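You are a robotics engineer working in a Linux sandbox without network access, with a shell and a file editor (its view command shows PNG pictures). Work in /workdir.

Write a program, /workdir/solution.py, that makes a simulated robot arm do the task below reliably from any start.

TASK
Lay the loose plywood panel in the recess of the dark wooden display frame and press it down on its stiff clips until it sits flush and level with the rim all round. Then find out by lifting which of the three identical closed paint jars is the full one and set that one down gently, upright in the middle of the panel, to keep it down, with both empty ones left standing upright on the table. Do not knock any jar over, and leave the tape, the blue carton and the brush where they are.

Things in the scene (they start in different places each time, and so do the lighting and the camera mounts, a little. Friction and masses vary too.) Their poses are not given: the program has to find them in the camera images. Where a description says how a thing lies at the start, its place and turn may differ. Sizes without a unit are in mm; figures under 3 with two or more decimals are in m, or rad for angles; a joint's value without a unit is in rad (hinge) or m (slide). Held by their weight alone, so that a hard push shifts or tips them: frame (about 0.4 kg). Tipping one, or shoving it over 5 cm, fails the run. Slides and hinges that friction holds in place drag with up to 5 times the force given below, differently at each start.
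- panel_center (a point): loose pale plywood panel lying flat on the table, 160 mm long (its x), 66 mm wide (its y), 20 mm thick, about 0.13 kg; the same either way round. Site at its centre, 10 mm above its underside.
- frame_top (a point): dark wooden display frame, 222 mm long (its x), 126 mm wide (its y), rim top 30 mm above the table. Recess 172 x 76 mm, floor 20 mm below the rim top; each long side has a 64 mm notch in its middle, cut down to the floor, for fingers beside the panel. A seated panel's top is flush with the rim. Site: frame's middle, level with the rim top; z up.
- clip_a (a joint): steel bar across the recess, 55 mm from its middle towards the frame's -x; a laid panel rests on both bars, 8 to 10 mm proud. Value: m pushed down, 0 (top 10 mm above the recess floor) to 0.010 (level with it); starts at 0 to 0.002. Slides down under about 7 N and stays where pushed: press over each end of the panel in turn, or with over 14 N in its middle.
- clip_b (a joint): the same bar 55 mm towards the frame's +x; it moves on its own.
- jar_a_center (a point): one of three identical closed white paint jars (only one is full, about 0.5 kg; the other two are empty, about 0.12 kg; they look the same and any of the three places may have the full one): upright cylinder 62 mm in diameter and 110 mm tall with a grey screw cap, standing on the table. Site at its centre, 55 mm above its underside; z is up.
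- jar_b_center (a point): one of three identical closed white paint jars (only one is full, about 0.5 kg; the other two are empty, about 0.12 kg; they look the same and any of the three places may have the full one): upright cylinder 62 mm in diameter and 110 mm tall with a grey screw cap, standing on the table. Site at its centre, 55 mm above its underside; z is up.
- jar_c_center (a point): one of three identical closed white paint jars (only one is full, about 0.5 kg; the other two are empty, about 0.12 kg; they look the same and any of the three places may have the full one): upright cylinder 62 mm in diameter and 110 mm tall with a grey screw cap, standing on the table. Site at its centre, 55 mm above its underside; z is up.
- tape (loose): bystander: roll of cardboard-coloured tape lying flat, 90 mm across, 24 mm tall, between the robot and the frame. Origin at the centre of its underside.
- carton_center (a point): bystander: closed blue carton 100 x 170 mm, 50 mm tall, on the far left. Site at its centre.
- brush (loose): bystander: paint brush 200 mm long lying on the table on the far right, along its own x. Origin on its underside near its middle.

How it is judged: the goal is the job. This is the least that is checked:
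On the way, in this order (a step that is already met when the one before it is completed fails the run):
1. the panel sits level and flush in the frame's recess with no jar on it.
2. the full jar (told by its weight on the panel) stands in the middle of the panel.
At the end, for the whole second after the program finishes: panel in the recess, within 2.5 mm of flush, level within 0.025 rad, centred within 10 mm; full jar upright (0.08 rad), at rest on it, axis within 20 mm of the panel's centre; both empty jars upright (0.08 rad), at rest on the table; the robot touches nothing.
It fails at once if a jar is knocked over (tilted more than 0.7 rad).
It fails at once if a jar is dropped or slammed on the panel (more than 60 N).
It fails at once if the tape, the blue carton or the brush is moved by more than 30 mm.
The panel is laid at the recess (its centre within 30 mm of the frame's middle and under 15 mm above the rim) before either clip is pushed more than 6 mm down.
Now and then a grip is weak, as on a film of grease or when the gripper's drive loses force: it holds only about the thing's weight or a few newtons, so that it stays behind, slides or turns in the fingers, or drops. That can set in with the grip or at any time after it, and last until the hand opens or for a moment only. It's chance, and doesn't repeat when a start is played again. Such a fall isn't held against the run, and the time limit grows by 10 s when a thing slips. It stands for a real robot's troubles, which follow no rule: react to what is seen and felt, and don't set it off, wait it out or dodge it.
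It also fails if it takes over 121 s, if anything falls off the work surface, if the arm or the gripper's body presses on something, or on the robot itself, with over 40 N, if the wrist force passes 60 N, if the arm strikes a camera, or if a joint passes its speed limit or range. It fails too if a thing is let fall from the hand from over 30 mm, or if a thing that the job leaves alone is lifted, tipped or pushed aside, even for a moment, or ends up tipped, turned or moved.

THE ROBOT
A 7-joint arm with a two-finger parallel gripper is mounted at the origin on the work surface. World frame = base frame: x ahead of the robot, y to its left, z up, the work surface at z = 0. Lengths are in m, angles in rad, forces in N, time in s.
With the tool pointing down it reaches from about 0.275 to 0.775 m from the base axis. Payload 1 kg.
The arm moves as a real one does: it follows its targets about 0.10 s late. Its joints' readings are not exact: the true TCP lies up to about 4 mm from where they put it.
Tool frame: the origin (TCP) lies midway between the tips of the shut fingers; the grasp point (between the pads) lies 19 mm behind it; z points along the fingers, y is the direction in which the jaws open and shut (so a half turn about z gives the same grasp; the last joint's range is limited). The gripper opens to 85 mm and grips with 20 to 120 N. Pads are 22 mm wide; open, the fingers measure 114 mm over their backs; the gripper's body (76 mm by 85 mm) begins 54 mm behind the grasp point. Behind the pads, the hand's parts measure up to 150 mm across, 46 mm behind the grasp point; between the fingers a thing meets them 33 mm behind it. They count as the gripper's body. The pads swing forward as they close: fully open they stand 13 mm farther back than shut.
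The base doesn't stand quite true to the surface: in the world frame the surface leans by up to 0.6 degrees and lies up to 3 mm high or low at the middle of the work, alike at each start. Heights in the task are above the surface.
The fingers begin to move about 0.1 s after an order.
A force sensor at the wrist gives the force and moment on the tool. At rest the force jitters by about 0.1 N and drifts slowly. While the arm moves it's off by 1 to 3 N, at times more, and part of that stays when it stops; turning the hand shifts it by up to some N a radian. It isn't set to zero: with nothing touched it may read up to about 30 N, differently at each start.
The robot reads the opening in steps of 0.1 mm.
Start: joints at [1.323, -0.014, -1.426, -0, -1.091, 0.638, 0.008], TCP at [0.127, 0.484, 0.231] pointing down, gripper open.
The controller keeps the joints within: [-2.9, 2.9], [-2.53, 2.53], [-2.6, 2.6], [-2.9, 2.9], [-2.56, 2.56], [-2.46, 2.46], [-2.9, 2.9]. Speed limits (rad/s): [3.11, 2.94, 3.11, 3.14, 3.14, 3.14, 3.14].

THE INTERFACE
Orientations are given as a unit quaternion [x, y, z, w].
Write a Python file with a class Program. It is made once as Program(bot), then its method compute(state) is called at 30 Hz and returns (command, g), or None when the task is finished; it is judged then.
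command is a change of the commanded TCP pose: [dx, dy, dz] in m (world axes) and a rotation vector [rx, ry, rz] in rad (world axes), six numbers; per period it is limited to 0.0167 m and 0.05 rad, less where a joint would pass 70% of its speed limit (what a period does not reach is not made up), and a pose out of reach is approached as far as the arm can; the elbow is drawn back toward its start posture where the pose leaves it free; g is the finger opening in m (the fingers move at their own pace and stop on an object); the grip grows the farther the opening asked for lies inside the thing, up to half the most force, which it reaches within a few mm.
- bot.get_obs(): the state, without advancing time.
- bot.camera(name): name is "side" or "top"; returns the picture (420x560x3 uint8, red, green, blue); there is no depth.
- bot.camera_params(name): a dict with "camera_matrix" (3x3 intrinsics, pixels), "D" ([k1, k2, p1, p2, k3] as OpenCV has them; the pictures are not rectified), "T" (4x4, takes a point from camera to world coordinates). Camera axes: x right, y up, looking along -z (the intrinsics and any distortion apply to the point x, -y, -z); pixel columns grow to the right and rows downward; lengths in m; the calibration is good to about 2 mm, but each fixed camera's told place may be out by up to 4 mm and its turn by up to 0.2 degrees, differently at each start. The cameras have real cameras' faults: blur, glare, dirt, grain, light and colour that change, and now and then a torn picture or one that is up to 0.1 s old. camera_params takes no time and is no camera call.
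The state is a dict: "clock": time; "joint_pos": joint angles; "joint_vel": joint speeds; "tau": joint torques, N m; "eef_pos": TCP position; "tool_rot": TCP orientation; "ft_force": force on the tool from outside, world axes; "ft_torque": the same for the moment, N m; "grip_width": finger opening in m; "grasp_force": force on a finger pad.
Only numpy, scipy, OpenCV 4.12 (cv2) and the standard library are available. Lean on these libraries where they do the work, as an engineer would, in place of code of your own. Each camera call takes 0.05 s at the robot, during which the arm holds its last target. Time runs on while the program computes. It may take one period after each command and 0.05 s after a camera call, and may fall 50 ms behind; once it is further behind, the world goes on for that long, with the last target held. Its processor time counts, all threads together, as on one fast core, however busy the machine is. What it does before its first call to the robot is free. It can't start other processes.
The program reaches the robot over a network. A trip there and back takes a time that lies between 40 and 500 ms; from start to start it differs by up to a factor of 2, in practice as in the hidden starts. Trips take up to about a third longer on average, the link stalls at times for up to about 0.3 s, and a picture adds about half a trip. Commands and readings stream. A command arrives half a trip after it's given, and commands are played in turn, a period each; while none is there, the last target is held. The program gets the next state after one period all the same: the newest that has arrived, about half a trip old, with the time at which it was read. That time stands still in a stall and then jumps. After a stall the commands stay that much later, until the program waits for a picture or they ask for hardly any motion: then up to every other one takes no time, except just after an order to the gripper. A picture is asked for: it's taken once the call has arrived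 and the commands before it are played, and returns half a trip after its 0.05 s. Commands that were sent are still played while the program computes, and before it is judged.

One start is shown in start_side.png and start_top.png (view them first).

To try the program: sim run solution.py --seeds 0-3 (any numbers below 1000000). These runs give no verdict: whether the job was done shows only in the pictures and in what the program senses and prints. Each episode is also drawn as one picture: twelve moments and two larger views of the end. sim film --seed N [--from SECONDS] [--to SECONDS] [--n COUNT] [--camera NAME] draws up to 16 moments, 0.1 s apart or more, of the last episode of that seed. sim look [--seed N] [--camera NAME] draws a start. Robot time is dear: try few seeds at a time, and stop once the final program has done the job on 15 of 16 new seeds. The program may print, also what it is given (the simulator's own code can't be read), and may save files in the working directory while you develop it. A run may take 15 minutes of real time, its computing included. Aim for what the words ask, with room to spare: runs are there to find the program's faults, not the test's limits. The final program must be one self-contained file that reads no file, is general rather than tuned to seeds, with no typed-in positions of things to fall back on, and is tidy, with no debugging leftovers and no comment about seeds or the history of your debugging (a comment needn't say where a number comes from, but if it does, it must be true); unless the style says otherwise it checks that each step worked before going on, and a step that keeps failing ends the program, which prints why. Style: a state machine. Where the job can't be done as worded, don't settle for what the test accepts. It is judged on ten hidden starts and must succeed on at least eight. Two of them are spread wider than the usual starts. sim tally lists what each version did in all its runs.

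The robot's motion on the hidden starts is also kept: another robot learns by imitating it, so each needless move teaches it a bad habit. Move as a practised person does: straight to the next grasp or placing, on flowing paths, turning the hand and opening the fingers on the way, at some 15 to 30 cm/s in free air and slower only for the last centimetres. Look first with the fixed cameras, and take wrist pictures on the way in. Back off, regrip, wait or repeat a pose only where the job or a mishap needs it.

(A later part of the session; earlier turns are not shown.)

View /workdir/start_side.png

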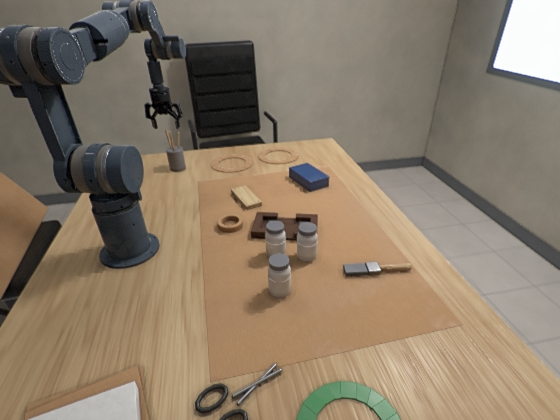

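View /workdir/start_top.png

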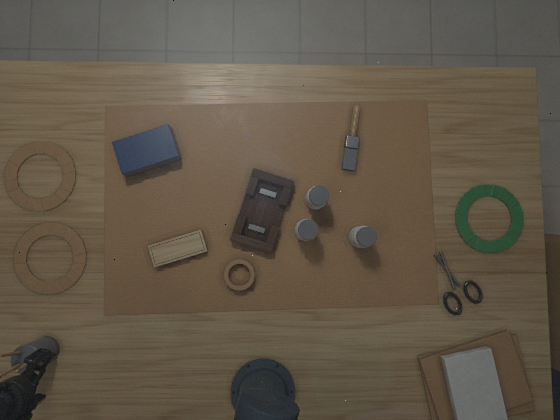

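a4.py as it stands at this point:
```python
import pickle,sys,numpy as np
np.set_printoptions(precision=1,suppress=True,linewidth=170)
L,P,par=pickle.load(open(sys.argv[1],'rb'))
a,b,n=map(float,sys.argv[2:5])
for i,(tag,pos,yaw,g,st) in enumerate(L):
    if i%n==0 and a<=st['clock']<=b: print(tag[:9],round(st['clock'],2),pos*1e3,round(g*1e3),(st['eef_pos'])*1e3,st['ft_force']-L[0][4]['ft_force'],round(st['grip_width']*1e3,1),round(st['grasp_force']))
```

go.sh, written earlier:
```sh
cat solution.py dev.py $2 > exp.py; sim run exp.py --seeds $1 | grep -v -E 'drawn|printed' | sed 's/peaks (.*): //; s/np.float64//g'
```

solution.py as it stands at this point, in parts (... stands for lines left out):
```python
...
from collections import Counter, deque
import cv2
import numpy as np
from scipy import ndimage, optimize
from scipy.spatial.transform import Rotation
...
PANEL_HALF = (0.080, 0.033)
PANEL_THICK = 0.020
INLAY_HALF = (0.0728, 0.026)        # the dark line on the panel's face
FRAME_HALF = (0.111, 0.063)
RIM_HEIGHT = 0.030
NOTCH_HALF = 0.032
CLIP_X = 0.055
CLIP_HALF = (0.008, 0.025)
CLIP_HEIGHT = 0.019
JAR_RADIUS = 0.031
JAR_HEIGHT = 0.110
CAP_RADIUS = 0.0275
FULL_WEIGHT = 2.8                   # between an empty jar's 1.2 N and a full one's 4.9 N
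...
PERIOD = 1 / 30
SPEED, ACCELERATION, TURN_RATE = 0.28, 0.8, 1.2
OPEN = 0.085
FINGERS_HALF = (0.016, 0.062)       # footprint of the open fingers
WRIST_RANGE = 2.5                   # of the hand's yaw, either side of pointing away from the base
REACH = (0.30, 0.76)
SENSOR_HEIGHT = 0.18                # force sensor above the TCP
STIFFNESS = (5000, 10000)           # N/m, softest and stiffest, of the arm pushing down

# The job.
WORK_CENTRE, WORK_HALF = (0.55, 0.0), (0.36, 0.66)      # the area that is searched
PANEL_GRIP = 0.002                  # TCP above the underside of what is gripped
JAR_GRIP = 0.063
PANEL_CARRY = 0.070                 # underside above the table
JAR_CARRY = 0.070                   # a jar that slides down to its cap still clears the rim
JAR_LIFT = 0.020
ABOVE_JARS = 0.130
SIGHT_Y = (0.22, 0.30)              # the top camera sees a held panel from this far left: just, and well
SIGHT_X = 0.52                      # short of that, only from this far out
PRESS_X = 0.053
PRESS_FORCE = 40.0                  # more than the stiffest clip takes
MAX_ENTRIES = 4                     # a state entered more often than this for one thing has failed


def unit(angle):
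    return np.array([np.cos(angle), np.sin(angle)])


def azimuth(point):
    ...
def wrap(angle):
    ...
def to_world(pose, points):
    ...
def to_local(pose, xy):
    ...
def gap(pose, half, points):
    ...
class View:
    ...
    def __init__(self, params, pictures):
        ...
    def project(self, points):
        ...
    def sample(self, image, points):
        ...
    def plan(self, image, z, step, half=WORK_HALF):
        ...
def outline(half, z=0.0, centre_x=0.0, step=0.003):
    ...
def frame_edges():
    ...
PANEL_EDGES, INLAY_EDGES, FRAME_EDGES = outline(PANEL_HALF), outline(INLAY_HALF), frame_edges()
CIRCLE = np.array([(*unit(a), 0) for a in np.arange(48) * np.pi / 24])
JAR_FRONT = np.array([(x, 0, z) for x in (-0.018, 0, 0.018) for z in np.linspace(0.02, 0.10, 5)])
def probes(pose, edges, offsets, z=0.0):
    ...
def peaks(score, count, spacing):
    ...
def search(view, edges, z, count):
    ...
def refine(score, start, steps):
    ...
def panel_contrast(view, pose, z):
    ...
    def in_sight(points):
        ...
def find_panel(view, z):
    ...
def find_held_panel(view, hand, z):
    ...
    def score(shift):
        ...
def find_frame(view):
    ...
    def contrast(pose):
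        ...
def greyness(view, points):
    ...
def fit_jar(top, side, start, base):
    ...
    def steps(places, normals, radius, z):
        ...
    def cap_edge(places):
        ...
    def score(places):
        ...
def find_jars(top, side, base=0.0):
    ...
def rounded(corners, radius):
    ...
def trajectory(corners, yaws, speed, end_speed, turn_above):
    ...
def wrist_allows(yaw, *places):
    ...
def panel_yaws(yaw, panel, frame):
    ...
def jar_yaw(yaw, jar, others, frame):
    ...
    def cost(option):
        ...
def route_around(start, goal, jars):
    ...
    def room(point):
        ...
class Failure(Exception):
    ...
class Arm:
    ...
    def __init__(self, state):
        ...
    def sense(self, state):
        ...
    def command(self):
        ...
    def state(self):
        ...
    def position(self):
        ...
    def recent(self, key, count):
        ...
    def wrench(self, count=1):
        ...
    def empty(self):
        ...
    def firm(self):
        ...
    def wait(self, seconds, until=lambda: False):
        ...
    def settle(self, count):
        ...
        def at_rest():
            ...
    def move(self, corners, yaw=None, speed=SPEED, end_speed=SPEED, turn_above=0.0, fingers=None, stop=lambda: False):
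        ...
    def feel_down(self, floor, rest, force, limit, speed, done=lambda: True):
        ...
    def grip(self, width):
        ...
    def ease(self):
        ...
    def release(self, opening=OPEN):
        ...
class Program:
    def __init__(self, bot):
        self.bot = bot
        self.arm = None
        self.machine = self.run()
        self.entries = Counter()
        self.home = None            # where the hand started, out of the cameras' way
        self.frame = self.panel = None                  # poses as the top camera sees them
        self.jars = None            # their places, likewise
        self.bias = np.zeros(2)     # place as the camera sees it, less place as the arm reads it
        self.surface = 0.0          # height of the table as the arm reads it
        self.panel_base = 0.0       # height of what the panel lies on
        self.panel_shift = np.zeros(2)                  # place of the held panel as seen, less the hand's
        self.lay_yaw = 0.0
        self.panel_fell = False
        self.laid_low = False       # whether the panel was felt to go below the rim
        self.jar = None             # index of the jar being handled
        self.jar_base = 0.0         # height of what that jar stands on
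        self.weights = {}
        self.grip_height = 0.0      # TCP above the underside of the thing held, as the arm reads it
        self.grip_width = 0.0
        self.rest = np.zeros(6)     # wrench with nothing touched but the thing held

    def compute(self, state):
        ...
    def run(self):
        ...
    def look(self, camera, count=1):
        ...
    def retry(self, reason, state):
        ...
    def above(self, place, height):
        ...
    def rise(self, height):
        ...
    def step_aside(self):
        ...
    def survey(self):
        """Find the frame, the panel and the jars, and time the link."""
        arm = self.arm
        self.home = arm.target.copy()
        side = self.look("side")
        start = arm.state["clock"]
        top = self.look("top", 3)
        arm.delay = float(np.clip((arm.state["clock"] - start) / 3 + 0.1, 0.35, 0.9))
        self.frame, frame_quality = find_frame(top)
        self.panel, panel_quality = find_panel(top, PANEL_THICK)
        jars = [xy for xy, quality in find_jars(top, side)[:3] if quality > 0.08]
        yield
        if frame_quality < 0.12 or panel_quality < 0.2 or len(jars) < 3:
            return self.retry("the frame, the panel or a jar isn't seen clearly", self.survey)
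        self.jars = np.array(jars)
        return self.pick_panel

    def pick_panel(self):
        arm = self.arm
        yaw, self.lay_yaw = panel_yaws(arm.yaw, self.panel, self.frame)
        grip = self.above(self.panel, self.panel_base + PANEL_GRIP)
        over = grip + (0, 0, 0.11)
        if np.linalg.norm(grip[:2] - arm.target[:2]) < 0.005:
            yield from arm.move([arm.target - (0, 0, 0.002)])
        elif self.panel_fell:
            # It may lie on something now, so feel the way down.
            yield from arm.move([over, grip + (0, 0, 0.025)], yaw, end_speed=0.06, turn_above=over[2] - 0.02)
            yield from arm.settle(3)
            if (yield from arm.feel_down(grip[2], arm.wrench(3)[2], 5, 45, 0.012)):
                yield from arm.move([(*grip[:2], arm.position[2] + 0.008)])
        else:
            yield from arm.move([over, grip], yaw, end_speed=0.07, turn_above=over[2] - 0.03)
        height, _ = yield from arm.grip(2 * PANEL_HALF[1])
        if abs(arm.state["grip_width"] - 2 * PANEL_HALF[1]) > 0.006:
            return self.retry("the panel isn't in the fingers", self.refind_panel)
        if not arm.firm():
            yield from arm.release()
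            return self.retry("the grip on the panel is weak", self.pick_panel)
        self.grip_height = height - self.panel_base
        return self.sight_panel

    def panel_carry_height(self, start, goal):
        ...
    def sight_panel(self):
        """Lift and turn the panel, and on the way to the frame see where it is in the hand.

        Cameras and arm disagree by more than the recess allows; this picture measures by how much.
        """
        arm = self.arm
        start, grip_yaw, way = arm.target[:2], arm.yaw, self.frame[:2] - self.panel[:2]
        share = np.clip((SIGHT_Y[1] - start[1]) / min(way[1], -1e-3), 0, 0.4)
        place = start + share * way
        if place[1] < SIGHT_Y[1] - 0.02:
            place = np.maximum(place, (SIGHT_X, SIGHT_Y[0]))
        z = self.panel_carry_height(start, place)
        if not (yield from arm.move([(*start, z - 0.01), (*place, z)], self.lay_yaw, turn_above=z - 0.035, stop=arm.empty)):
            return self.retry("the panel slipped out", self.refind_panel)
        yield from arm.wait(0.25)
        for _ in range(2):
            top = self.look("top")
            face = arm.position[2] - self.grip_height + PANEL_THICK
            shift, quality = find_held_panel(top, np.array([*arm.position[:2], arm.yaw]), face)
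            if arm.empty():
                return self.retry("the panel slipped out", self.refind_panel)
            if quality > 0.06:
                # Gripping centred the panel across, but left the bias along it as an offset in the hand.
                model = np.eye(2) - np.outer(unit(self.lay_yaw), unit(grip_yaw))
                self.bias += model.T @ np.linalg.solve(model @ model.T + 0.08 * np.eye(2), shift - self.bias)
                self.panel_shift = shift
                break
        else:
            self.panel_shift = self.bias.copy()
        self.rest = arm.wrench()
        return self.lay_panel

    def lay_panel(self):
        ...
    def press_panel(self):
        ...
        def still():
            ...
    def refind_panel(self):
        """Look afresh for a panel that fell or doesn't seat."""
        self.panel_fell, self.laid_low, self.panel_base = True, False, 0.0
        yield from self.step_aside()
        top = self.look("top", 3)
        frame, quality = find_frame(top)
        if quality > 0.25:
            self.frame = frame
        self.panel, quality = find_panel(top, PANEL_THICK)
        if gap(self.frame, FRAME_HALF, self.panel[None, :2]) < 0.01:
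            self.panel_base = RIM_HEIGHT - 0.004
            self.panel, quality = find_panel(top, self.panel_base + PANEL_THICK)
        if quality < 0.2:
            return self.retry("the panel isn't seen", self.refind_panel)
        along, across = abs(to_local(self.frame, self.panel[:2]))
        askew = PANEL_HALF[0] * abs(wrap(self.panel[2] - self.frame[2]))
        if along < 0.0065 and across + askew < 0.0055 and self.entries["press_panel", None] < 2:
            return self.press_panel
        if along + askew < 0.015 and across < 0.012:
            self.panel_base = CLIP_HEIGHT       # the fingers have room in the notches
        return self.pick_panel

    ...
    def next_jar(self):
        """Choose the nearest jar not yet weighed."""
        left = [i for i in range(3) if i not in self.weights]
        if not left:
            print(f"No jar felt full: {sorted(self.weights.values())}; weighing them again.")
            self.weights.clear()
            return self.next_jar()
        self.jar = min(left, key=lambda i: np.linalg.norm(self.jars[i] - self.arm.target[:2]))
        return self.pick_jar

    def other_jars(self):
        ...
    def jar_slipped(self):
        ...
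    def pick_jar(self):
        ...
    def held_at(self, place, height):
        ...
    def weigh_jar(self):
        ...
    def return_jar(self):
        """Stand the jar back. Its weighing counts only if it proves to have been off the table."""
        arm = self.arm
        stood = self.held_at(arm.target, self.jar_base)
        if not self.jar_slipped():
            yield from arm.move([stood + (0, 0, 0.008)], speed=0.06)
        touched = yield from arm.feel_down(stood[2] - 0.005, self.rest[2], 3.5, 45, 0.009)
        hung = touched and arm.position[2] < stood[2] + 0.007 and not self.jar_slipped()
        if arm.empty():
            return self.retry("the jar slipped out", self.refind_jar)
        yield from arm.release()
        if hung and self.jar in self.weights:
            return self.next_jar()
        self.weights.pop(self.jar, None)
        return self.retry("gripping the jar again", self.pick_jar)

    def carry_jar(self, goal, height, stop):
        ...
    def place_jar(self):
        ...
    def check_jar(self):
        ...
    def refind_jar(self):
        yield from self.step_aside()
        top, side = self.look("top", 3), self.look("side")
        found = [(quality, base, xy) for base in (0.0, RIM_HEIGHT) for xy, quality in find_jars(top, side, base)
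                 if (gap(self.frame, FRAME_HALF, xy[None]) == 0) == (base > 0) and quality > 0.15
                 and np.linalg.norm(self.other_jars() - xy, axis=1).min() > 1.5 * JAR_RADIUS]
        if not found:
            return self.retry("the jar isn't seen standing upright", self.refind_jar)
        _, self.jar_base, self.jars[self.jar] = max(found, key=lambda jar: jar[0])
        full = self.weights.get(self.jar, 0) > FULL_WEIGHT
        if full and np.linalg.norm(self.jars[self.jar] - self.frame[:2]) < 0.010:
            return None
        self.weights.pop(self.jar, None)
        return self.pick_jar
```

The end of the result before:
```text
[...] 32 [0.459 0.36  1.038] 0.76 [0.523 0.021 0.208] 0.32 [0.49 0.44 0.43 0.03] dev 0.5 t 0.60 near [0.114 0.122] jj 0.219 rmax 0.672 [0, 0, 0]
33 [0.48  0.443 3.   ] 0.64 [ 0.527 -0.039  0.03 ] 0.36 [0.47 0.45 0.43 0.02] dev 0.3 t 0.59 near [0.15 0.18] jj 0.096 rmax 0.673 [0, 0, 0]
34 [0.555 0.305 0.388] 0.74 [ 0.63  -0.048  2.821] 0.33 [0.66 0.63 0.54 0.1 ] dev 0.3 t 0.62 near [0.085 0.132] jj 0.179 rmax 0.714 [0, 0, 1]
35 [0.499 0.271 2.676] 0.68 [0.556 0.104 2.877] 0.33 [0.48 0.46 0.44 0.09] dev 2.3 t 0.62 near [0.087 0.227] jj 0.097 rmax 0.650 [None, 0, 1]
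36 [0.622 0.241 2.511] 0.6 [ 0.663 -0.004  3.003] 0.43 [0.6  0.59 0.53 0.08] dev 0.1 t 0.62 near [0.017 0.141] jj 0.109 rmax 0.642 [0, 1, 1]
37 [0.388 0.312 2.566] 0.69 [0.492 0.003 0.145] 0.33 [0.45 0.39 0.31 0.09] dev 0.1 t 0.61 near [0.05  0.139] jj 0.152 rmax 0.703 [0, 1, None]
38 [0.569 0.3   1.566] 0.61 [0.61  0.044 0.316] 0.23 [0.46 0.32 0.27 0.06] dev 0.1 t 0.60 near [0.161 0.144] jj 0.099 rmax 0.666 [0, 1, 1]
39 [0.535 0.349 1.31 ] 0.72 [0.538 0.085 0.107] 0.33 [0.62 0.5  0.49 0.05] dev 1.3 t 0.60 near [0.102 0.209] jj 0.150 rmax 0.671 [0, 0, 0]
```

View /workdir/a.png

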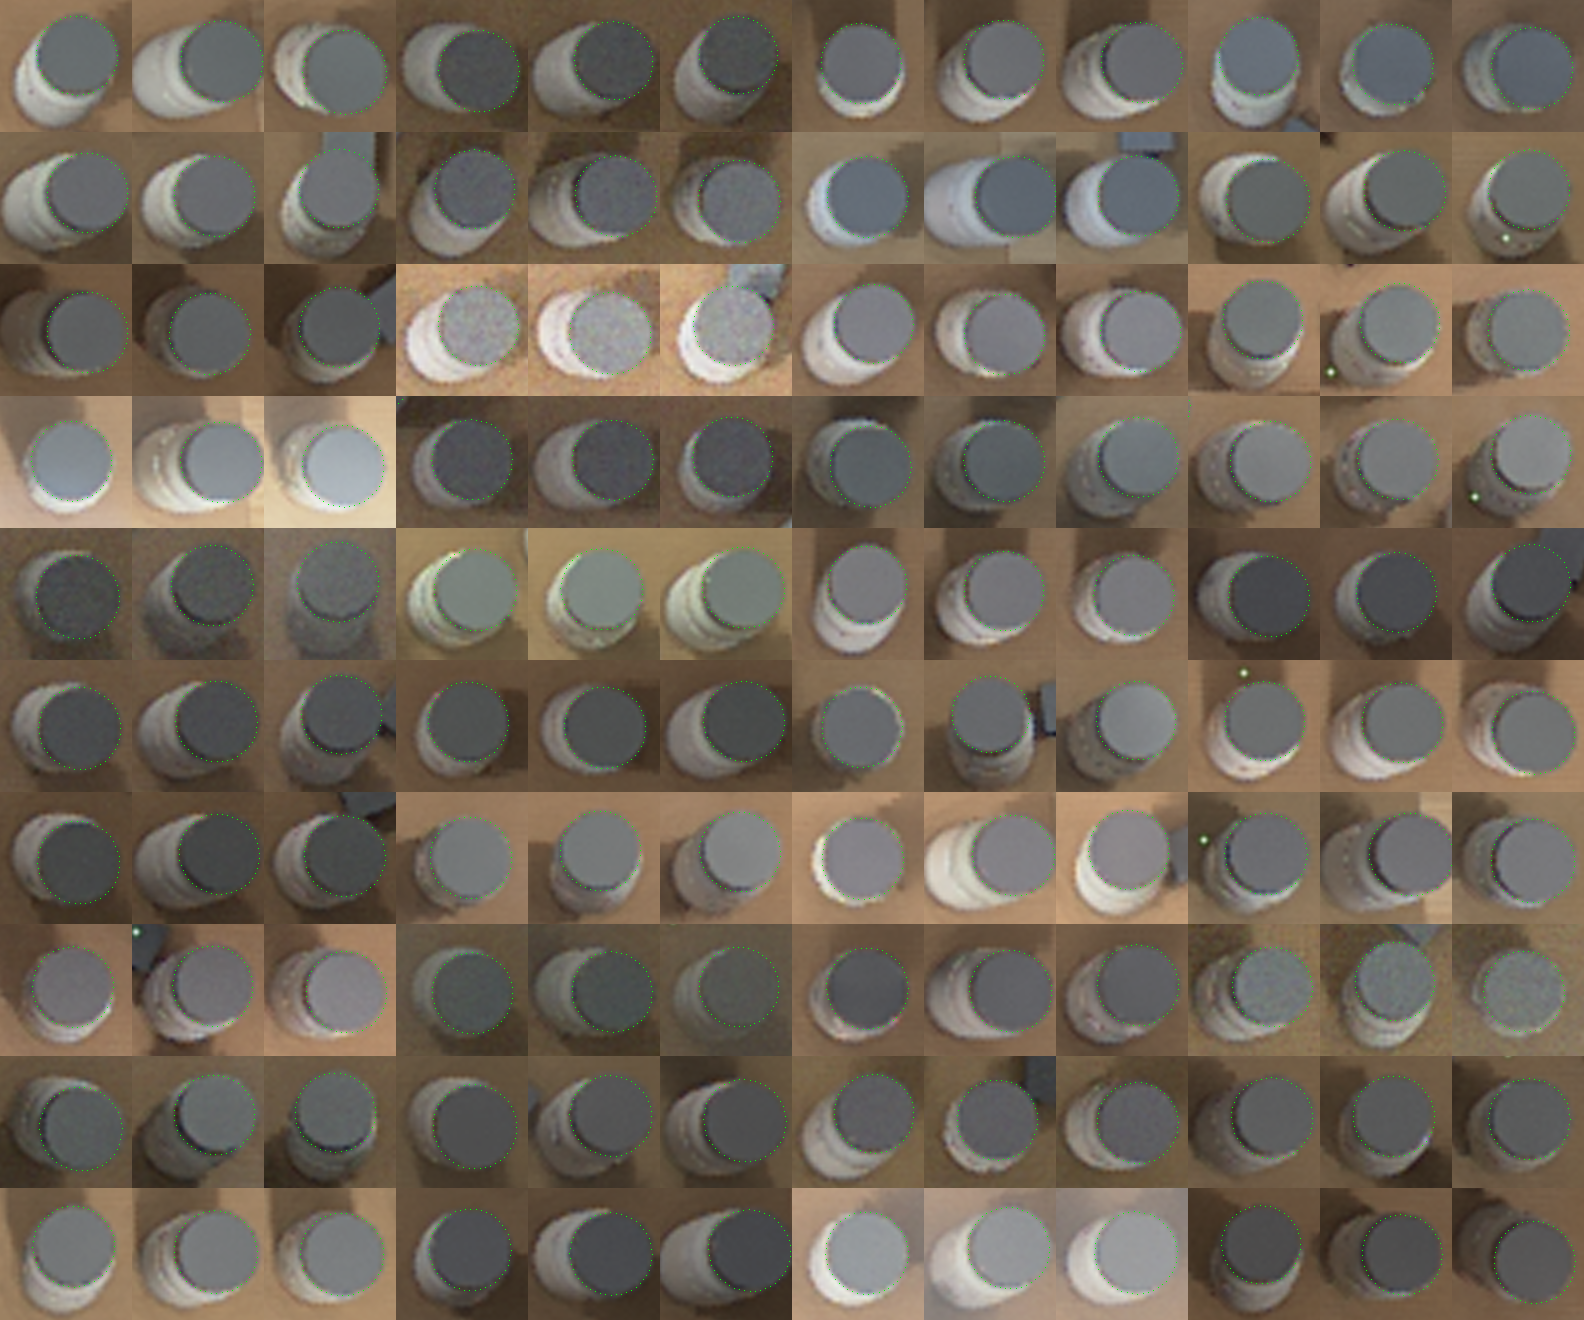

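```bash
cd /workdir; python3 - <<'E'
s=open('solution.py').read()
def rep(a,b):
    global s
    assert s.count(a)==1,(s.count(a),a)
    s=s.replace(a,b)
a=s.index("        over = grip + (0, 0, 0.11)");b=s.index("        height, _ = yield from arm.grip(2 * PANEL_HALF[1])")
s=s[:a]+'''        over = (*grip[:2], min(grip[2] + 0.11, arm.target[2]))
        safe = (*grip[:2], min(grip[2] + self.panel_doubt, over[2]))
        yield from arm.move([over, safe], yaw, end_speed=0.07, turn_above=over[2] - 0.02)
        if self.panel_doubt:
            yield from arm.settle(3)
            if (yield from arm.feel_down(grip[2], arm.wrench(3)[2], 5, 48, 0.012)):
                yield from arm.move([(*grip[:2], arm.position[2] + 0.008)])
'''+s[b:]
rep("        self.panel_fell = False\n","        self.panel_doubt = 0.0      # how much higher than expected the fingers might meet something there\n        self.panel_fell = False\n")
rep("""        self.panel_fell, self.laid_low, self.panel_base = True, False, 0.0
""","""        self.panel_fell, self.laid_low = True, False
        self.panel_base, self.panel_doubt = 0.0, 0.025
""")
rep("""        if not (yield from arm.move([(*start, z - 0.01), (*place, z)], self.lay_yaw, turn_above=z - 0.035, stop=arm.empty)):
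            return self.retry("the panel slipped out", self.refind_panel)
""","""        if not (yield from arm.move([(*start, z - 0.005), (*place, z)], self.lay_yaw, turn_above=z - 0.02, stop=arm.empty)):
            if self.panel_fell or arm.position[2] > self.grip_height + 0.05:
                return self.retry("the panel slipped out", self.refind_panel)
            arm.opening, self.panel_doubt = OPEN, 0.010
            return self.retry("the panel stayed behind", self.pick_panel)
""")
rep("PANEL_CARRY = 0.070 ","PANEL_CARRY = 0.075 ")
rep("MAX_ENTRIES = 4 ","MAX_ENTRIES = 6 ")
rep("if quality > 0.08]","if quality > 0.12]")
rep("""        if not self.jar_slipped():
            yield from arm.move([stood + (0, 0, 0.008)], speed=0.06)
        touched = yield from arm.feel_down(stood[2] - 0.005, self.rest[2], 3.5, 45, 0.009)
""","""        if self.jar_slipped():
            floor = stood[2] + 0.009        # it has slid at least this far to show at the fingers
        else:
            floor = stood[2] - 0.005
            yield from arm.move([stood + (0, 0, 0.007)], speed=0.06)
        touched = yield from arm.feel_down(floor, self.rest[2], 3.5, 45, 0.009)
""")
rep("""        return self.pick_jar

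    def other_jars""","""        self.jar_base = 0.0
        return self.pick_jar

    def other_jars""")
open('solution.py','w').write(s)
E
cat > inj1.py <<'E'
_P2=Program
class Program(_P2):
    n={}
    def compute(s,st):
        r=super().compute(st)
        if r is None: return r
        k=s.n[s.cur]=s.n.get(s.cur,0)+1
        if s.cur=='lay_panel' and 14<=k<22: return r[0],0.08
        if s.cur=='place_jar' and 22<=k<30: return r[0],0.075
        return r
E
bash go.sh 11-14 inj1.py; sim tally | tail -4
```

```text
seed 11: ran (69.6 s, 3.96 s of it while the program computed)
  {'wrist_N': 30.74, 'joint_speed': 0.41}
    9.0 s: the panel slipped out.
    19.0 s: the panel isn't in the fingers.
    29.3 s: the panel isn't in the fingers.
    39.6 s: the panel isn't in the fingers.
    49.9 s: the panel isn't in the fingers.
    60.1 s: the panel isn't in the fingers.
    Stopped: pick_panel keeps failing.
    survey@2.2 [0.549 0.08  2.811] [0.539 0.335 2.309] delay 0.53 | pick_panel@6.0 w 64.9 h 3.3 | sight_panel@7.7 shift [-0.3  1.1] bias [-0.9  0.9] | lay_panel@9.0 low False | refind_panel@13.0  | pick_panel@19.0 w 51.9 h 3.3 | refind_panel@23.1  | pick_panel@29.3 w 51.9 h 3.3 | refind_panel@33.4  | pick_panel@39.6 w 51.9 h 3.3 | refind_panel@43.7  | pick_panel@49.9 w 51.9 h 3.3 | refind_panel@53.9  | pick_panel@60.1 w 51.9 h 3.3 | refind_panel@64.2 
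    END panel [ 38.4 -92.2] 0.008 jar [] others moved [(0.2), (0.0)]
seed 12: ran (83.54 s, 1.97 s of it while the program computed)
  {'wrist_N': 46.48, 'joint_speed': 0.36}
    13.7 s: the panel slipped out.
    29.5 s: the panel met the rim; moving it over.
    63.2 s: the jar slipped out.
    Done: the panel is seated and the full jar stands on it.
    survey@2.4 [0.47  0.165 2.912] [0.606 0.344 1.012] delay 0.58 | pick_panel@6.0 w 64.9 h 3.3 | sight_panel@8.4 shift [-5.6  1.5] bias [-6.   2.2] | lay_panel@13.7 low False | refind_panel@17.8  | pick_panel@25.6 w 65.1 h 2.7 | sight_panel@26.9 shift [-6.   1.1] bias [-6.2  1.2] | lay_panel@32.5 low False | press_panel@45.7 surface 0.7 | pick_jar@48.9 w 59.7 h 64.4 | weigh_jar@49.9 {0: 1.48} w 58.5 | return_jar@52.3  | pick_jar@54.7 w 59.6 h 64.0 | weigh_jar@55.7 {0: 1.48, 1: 1.05} w 58.5 | return_jar@58.1  | pick_jar@60.6 w 59.7 h 63.8 | weigh_jar@61.5 {0: 1.48, 1: 1.05, 2: 5.41} w 58.7 | place_jar@63.2  | refind_jar@67.4  | pick_jar@71.2 w 60.0 h 63.2 | weigh_jar@72.1 {0: 1.48, 1: 1.05, 2: 5.23} w 58.8 | place_jar@76.8  | check_jar@77.3 
    END panel [-2.   0.3] 0.007 jar [(array([1.9, 0.5]), 0.71)] others moved [(1.9), (1.5)]
seed 13: ran (59.54 s, 3.45 s of it while the program computed)
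  {'wrist_N': 47.61, 'joint_speed': 0.34}
    7.6 s: the panel slipped out.
    40.8 s: the jar slipped out.
    44.5 s: the jar isn't seen standing upright.
    47.5 s: the jar isn't seen standing upright.
    49.5 s: the jar isn't seen standing upright.
    51.5 s: the jar isn't seen standing upright.
    53.5 s: the jar isn't seen standing upright.
    55.5 s: the jar isn't seen standing upright.
    Stopped: refind_jar keeps failing.
    survey@1.7 [ 0.574  0.096 -0.019] [0.523 0.334 3.067] delay 0.40 | pick_panel@5.0 w 65.1 h 3.3 | sight_panel@6.3 shift [0.2 6.1] bias [0.1 5.6] | lay_panel@7.6 low False | refind_panel@11.2  | pick_panel@17.6 w 65.2 h 2.4 | sight_panel@18.9 shift [-0.4  5.3] bias [0.1 5.3] | lay_panel@22.9 low False | press_panel@35.6 surface -0.1 | pick_jar@38.3 w 59.5 h 64.3 | weigh_jar@39.1 {1: 4.31} w 58.6 | place_jar@40.8  | refind_jar@44.5  | refind_jar@47.5  | refind_jar@49.5  | refind_jar@51.5  | refind_jar@53.5  | refind_jar@55.5 
    END panel [4.5 3.8] 0.032 jar [] others moved [(0.1), (0.2)]
seed 14: ran (66.72 s, 1.96 s of it while the program computed)
  {'wrist_N': 47.29, 'joint_speed': 0.39}
    9.3 s: the panel slipped out.
    47.3 s: the jar slipped out.
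    Done: the panel is seated and the full jar stands on it.
    survey@2.5 [ 0.541 -0.073  0.254] [0.553 0.277 1.024] delay 0.59 | pick_panel@6.0 w 65.1 h 3.3 | sight_panel@7.9 shift [-6.   3.4] bias [-3.8  4.1] | lay_panel@9.3 low False | refind_panel@13.3  | pick_panel@20.9 w 65.1 h 2.5 | sight_panel@22.5 shift [-3.9  3.7] bias [-3.8  3.8] | lay_panel@27.4 low False | press_panel@42.1 surface -0.5 | pick_jar@44.7 w 60.1 h 63.9 | weigh_jar@45.6 {0: 4.88} w 58.9 | place_jar@47.3  | refind_jar@51.6  | pick_jar@55.2 w 60.8 h 51.6 | weigh_jar@57.2 {0: 5.02} w 60.2 | place_jar@59.8  | check_jar@60.4 
    END panel [ 1.5 -0.1] -0.014 jar [(array([ 0.4, -0.1]), 0.34)] others moved [(0.1), (0.0)]
4 run
version 5, exp.py: 8 runs, on seeds 3-10; peak wrist force 51 N, highest fall 0 mm, largest shift of a thing to be left alone 0 mm
version 6, probe.py: 24 runs, on seeds 100-123; peak wrist force 0 N, highest fall 0 mm, largest shift of a thing to be left alone 0 mm
version 7, exp.py: 4 runs, on seeds 11-14; peak wrist force 48 N, highest fall 53 mm, largest shift of a thing to be left alone 0 mm
The program as it stands hasn't run.
```

```bash
cd /workdir; ls -t log | head -4; cat > a7.py <<'E'
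import pickle,sys,cv2,numpy as np
from solution import *
rows=[]
for f in sys.argv[1:]:
    L,P,par=pickle.load(open(f,'rb'))
    fr=find_frame(View(par['top'],[P[1][1]]))[0]
    def c(p):
        v=View(par[p[0]],[p[1]]);u=v.project(np.array([*fr[:2],.02])).astype(int)
        return cv2.resize(p[1][u[1]-70:u[1]+70,u[0]-70:u[0]+70,::-1],(400,400),interpolation=cv2.INTER_CUBIC)
    pick=lambda t,n:next((p for p in P if p[3]==t and p[0]==n),P[1])
    rows.append(np.hstack([c(pick('refind_panel','top')),c(pick('refind_jar','top')),c(pick('end','top')),c(pick('end','side'))]))
cv2.imwrite('a.png',np.vstack(rows))
E
python3 a7.py log/r_548_080.pkl log/r_470_164.pkl log/r_574_096.pkl log/r_542_074.pkl; python3 a4.py log/r_470_164.pkl 8.5 14 5;  python3 a4.py log/r_542_074.pkl 53.5 60 5
```

View /workdir/a.png

```text
r_470_164.pkl
r_574_096.pkl
r_548_080.pkl
r_542_074.pkl
lay_panel 8.56 [560.4 283.1  78.3] 51 [572.9 301.1  81.1] [ 0.1  0.7 -0.8] 64.2 66
lay_panel 8.72 [537.6 250.9  78.3] 51 [572.6 300.8  79.8] [ 0.5  1.2 -0.9] 64.2 66
lay_panel 8.89 [511.3 213.8  78.3] 51 [566.3 293.2  73.9] [ 0.7  0.7 -1. ] 64.2 66
lay_panel 9.06 [486.2 178.2  75.2] 51 [548.8 268.9  73.5] [ 2.5  2.1 -0.1] 64.2 66
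lay_panel 9.22 [475.7 163.4  57.6] 51 [522.5 232.   74.3] [-0.1  0.2  0.3] 68.8 0
lay_panel 9.39 [475.7 163.4  46.5] 51 [496.6 195.   74.8] [-0.2  0.7  0.4] 80.0 0
lay_panel 9.56 [475.7 163.4  39. ] 51 [477.1 166.9  66.5] [ 1.  -0.4  0.8] 66.3 0
lay_panel 9.72 [475.7 163.4  38.3] 51 [473.5 162.4  51.5] [ 0.8  0.1 -0.2] 51.0 0
lay_panel 9.89 [475.7 163.4  38.3] 51 [477.  163.6  44.2] [0.5 0.4 0.2] 51.0 0
lay_panel 10.06 [475.7 163.4  36.6] 51 [475.5 163.1  38.6] [0.2 0.1 0. ] 51.0 0
lay_panel 10.22 [475.7 163.4  35. ] 51 [475.8 163.3  38.5] [0.5 0.8 0.1] 51.0 0
lay_panel 10.39 [475.7 163.4  33.6] 51 [476.1 163.8  38.4] [0.5 1.  0.2] 51.0 0
lay_panel 10.55 [475.7 163.4  32.6] 51 [476.2 163.9  37.2] [0.6 0.7 0.4] 51.0 0
lay_panel 10.72 [475.7 163.4  31. ] 51 [475.9 163.8  35. ] [-0.1  0.1  0.1] 51.0 0
lay_panel 10.89 [475.7 163.4  29.3] 51 [475.8 163.8  34. ] [0.3 0.7 0.5] 51.0 0
lay_panel 11.06 [475.7 163.4  28.6] 51 [475.9 163.8  32.5] [0.4 0.5 0.4] 51.0 0
lay_panel 11.22 [475.7 163.4  27. ] 51 [475.8 163.8  30.7] [0.3 0.6 0.3] 51.0 0
lay_panel 11.39 [475.7 163.4  25.3] 51 [475.7 163.7  29.4] [-0.3  0.8  0.2] 51.0 0
lay_panel 11.56 [475.7 163.4  24.3] 51 [476.  163.9  28.6] [0.  0.5 0.5] 51.0 0
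lay_panel 11.72 [475.7 163.4  23. ] 51 [475.9 163.6  26.7] [-0.2  1.   0.5] 51.0 0
lay_panel 11.89 [475.7 163.4  21.3] 51 [475.8 163.6  25.1] [ 0.2  0.9 -0. ] 51.0 0
lay_panel 12.05 [475.7 163.4  19.7] 51 [475.9 163.6  24.5] [-0.   0.6  0.3] 51.0 0
lay_panel 12.22 [475.7 163.4  19. ] 51 [476.  163.6  22.8] [-0.1  0.6 -0.2] 51.0 0
lay_panel 12.39 [475.7 163.4  17.3] 51 [475.9 163.6  21. ] [0.1 0.5 0.2] 51.0 0
lay_panel 12.56 [475.7 163.4  15.6] 51 [475.8 163.5  20. ] [0.1 1.  0.3] 51.0 0
lay_panel 12.72 [475.7 163.4  14.9] 51 [476.1 163.6  18.9] [0.  1.1 0.1] 51.0 0
lay_panel 12.88 [475.7 163.4  14.3] 51 [475.9 163.6  17.1] [0.2 0.9 0.5] 51.0 0
lay_panel 13.06 [475.7 163.4  14.3] 51 [475.8 163.5  15.5] [0.4 0.8 0.1] 51.0 0
lay_panel 13.22 [475.7 163.4  14.3] 51 [476.  163.6  15. ] [0.2 1.  0.3] 51.0 0
lay_panel 13.39 [475.7 163.4  14.3] 51 [475.9 163.6  14.9] [0.1 0.8 0.3] 51.0 0
lay_panel 13.56 [475.7 163.4  14.3] 51 [476.  163.6  14.9] [-0.1  0.7  0.5] 51.0 0
refind_pa 13.72 [475.7 163.4  14.3] 85 [476.  163.6  14.9] [0.2 0.8 0.3] 51.0 0
refind_pa 13.89 [475.7 163.4  14.3] 85 [476.1 163.6  14.9] [-0.   0.9  0.6] 51.0 0
pick_jar 53.62 [ 462.7 -128.4  160.4] 85 [428.6 -13.7 169. ] [-1.3  1.  -1.8] 84.9 0
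pick_jar 53.79 [ 468.9 -151.6  130.6] 85 [442.6 -60.  161.7] [-0.3  0.5  0.2] 84.9 0
pick_jar 53.95 [ 468.9 -151.9  105.8] 85 [ 454.  -101.9  154.6] [0.5 2.7 0.3] 84.9 0
pick_jar 54.12 [ 468.9 -151.9   94.3] 85 [ 464.7 -141.5  139.1] [ 0.2 -1.2  1. ] 84.9 0
pick_jar 54.29 [ 468.9 -151.9   92.5] 85 [ 469.4 -152.9  107. ] [-0.3  1.  -0.9] 84.9 0
pick_jar 54.46 [ 468.9 -151.9   92.5] 61 [ 466.8 -152.1   87.7] [-0.8  0.5 -0.5] 84.9 0
pick_jar 54.62 [ 468.9 -151.9   92.5] 61 [ 468.6 -152.6   81.5] [-0.5  0.  -0.2] 84.9 0
pick_jar 54.79 [ 468.9 -151.9   93.5] 60 [ 468.9 -152.5   81. ] [-0.  -0.1 -0.2] 84.9 0
pick_jar 54.96 [ 468.9 -151.9   96. ] 57 [ 469.1 -151.9   81. ] [ 0.1 -0.3  0.2] 68.1 0
pick_jar 55.12 [ 468.9 -151.9   96. ] 47 [ 469.5 -151.9   81.2] [-4.7  0.2 19. ] 61.4 23
weigh_jar 55.29 [ 468.9 -151.9   99.4] 47 [ 469.5 -151.9   81.6] [-5.6  0.2 24.9] 60.4 59
weigh_jar 55.46 [ 468.9 -151.9  101. ] 47 [ 469.5 -151.9   81.6] [-4.1 -0.4 22.4] 60.4 59
weigh_jar 55.62 [ 468.9 -151.9  101. ] 47 [ 469.4 -151.9   81.6] [-3.  -0.5 17.3] 60.4 60
weigh_jar 55.78 [ 468.9 -151.9  101. ] 47 [ 467.  -151.1   82.1] [-1.1 -0.  -5.6] 60.2 66
weigh_jar 55.96 [ 468.9 -151.9  101. ] 47 [ 467.8 -151.3   85.5] [-0.1 -0.2 -4.7] 60.2 66
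weigh_jar 56.12 [ 468.9 -151.9  101. ] 47 [ 468.8 -151.6   88. ] [ 0.1 -0.1 -5.2] 60.2 66
weigh_jar 56.29 [ 468.9 -151.9  101. ] 47 [ 469.  -151.4   88.7] [-0.2  0.3 -5.2] 60.2 66
weigh_jar 56.46 [ 468.9 -151.9  101. ] 47 [ 469.  -151.4   88.9] [ 0.1  0.1 -5.1] 60.2 66
weigh_jar 56.62 [ 468.9 -151.9  101. ] 47 [ 469.1 -151.4   89. ] [ 0.1  0.1 -5.3] 60.2 66
weigh_jar 56.79 [ 468.9 -151.9  101. ] 47 [ 469.  -151.4   89.1] [-0.3 -0.1 -5.2] 60.2 66
weigh_jar 56.95 [ 468.9 -151.9  101. ] 47 [ 469.  -151.4   89.1] [-0.   0.1 -5.2] 60.2 66
weigh_jar 57.12 [ 468.9 -151.9  101. ] 47 [ 469.  -151.4   89.1] [-0.2 -0.1 -5.2] 60.2 66
place_jar 57.29 [ 468.9 -151.9  107.9] 47 [ 469.  -151.4   89.1] [-0.1 -0.1 -5.3] 60.2 66
place_jar 57.46 [ 479.9 -141.1  119. ] 47 [ 469.  -151.4   89.1] [-0.3 -0.2 -5.3] 60.2 66
place_jar 57.62 [ 504.9 -116.5  121. ] 47 [ 468.8 -151.3   89.4] [ 0.3 -0.2 -5.4] 60.2 66
place_jar 57.79 [530.4 -91.3 118.9] 47 [ 469.3 -149.9  100.8] [-2.6 -2.1 -4. ] 60.2 66
place_jar 57.96 [545.  -77.  105.7] 47 [ 489.3 -132.9  114.4] [-1.2 -1.8 -4.2] 60.2 66
place_jar 58.12 [545.  -77.   97.2] 47 [ 513.9 -107.8  114.3] [-1.3  1.5 -3.4] 60.2 66
place_jar 58.28 [545.  -77.   90.6] 47 [539.  -83.4 109.7] [ 0.1  0.8 -4.7] 60.2 66
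place_jar 58.45 [545. -77.  89.] 47 [546.8 -75.   95.2] [-0.6 -0.3 -6.2] 60.2 66
place_jar 58.62 [545.  -77.   87.9] 47 [546.  -75.1  86.1] [ 0.4  0.1 -4.6] 60.2 66
place_jar 58.79 [545.  -77.   87.4] 85 [546.  -75.5  81.5] [-8.8  4.8 45.8] 60.2 71
place_jar 58.95 [545.  -77.   87.4] 85 [546.  -75.5  81.5] [-9.3  4.8 45.9] 60.2 71
place_jar 59.12 [545.  -77.   87.4] 85 [546.  -75.5  81.4] [-9.9  4.9 46.4] 60.2 71
place_jar 59.29 [545.  -77.   93.8] 85 [546.7 -76.   77.9] [ 0.1 -0.1 -0.1] 79.6 0
place_jar 59.46 [545.  -77.  119.7] 85 [545.7 -76.2  76.2] [-0.2  0.1 -0.3] 84.9 0
place_jar 59.62 [545.  -77.  149.5] 85 [545.5 -76.3  76. ] [ 0.  -0.2  0.1] 84.9 0
place_jar 59.79 [545.  -77.  159.5] 85 [540.8 -75.7  80.8] [-0.6 -0.  -1.6] 84.9 0
```

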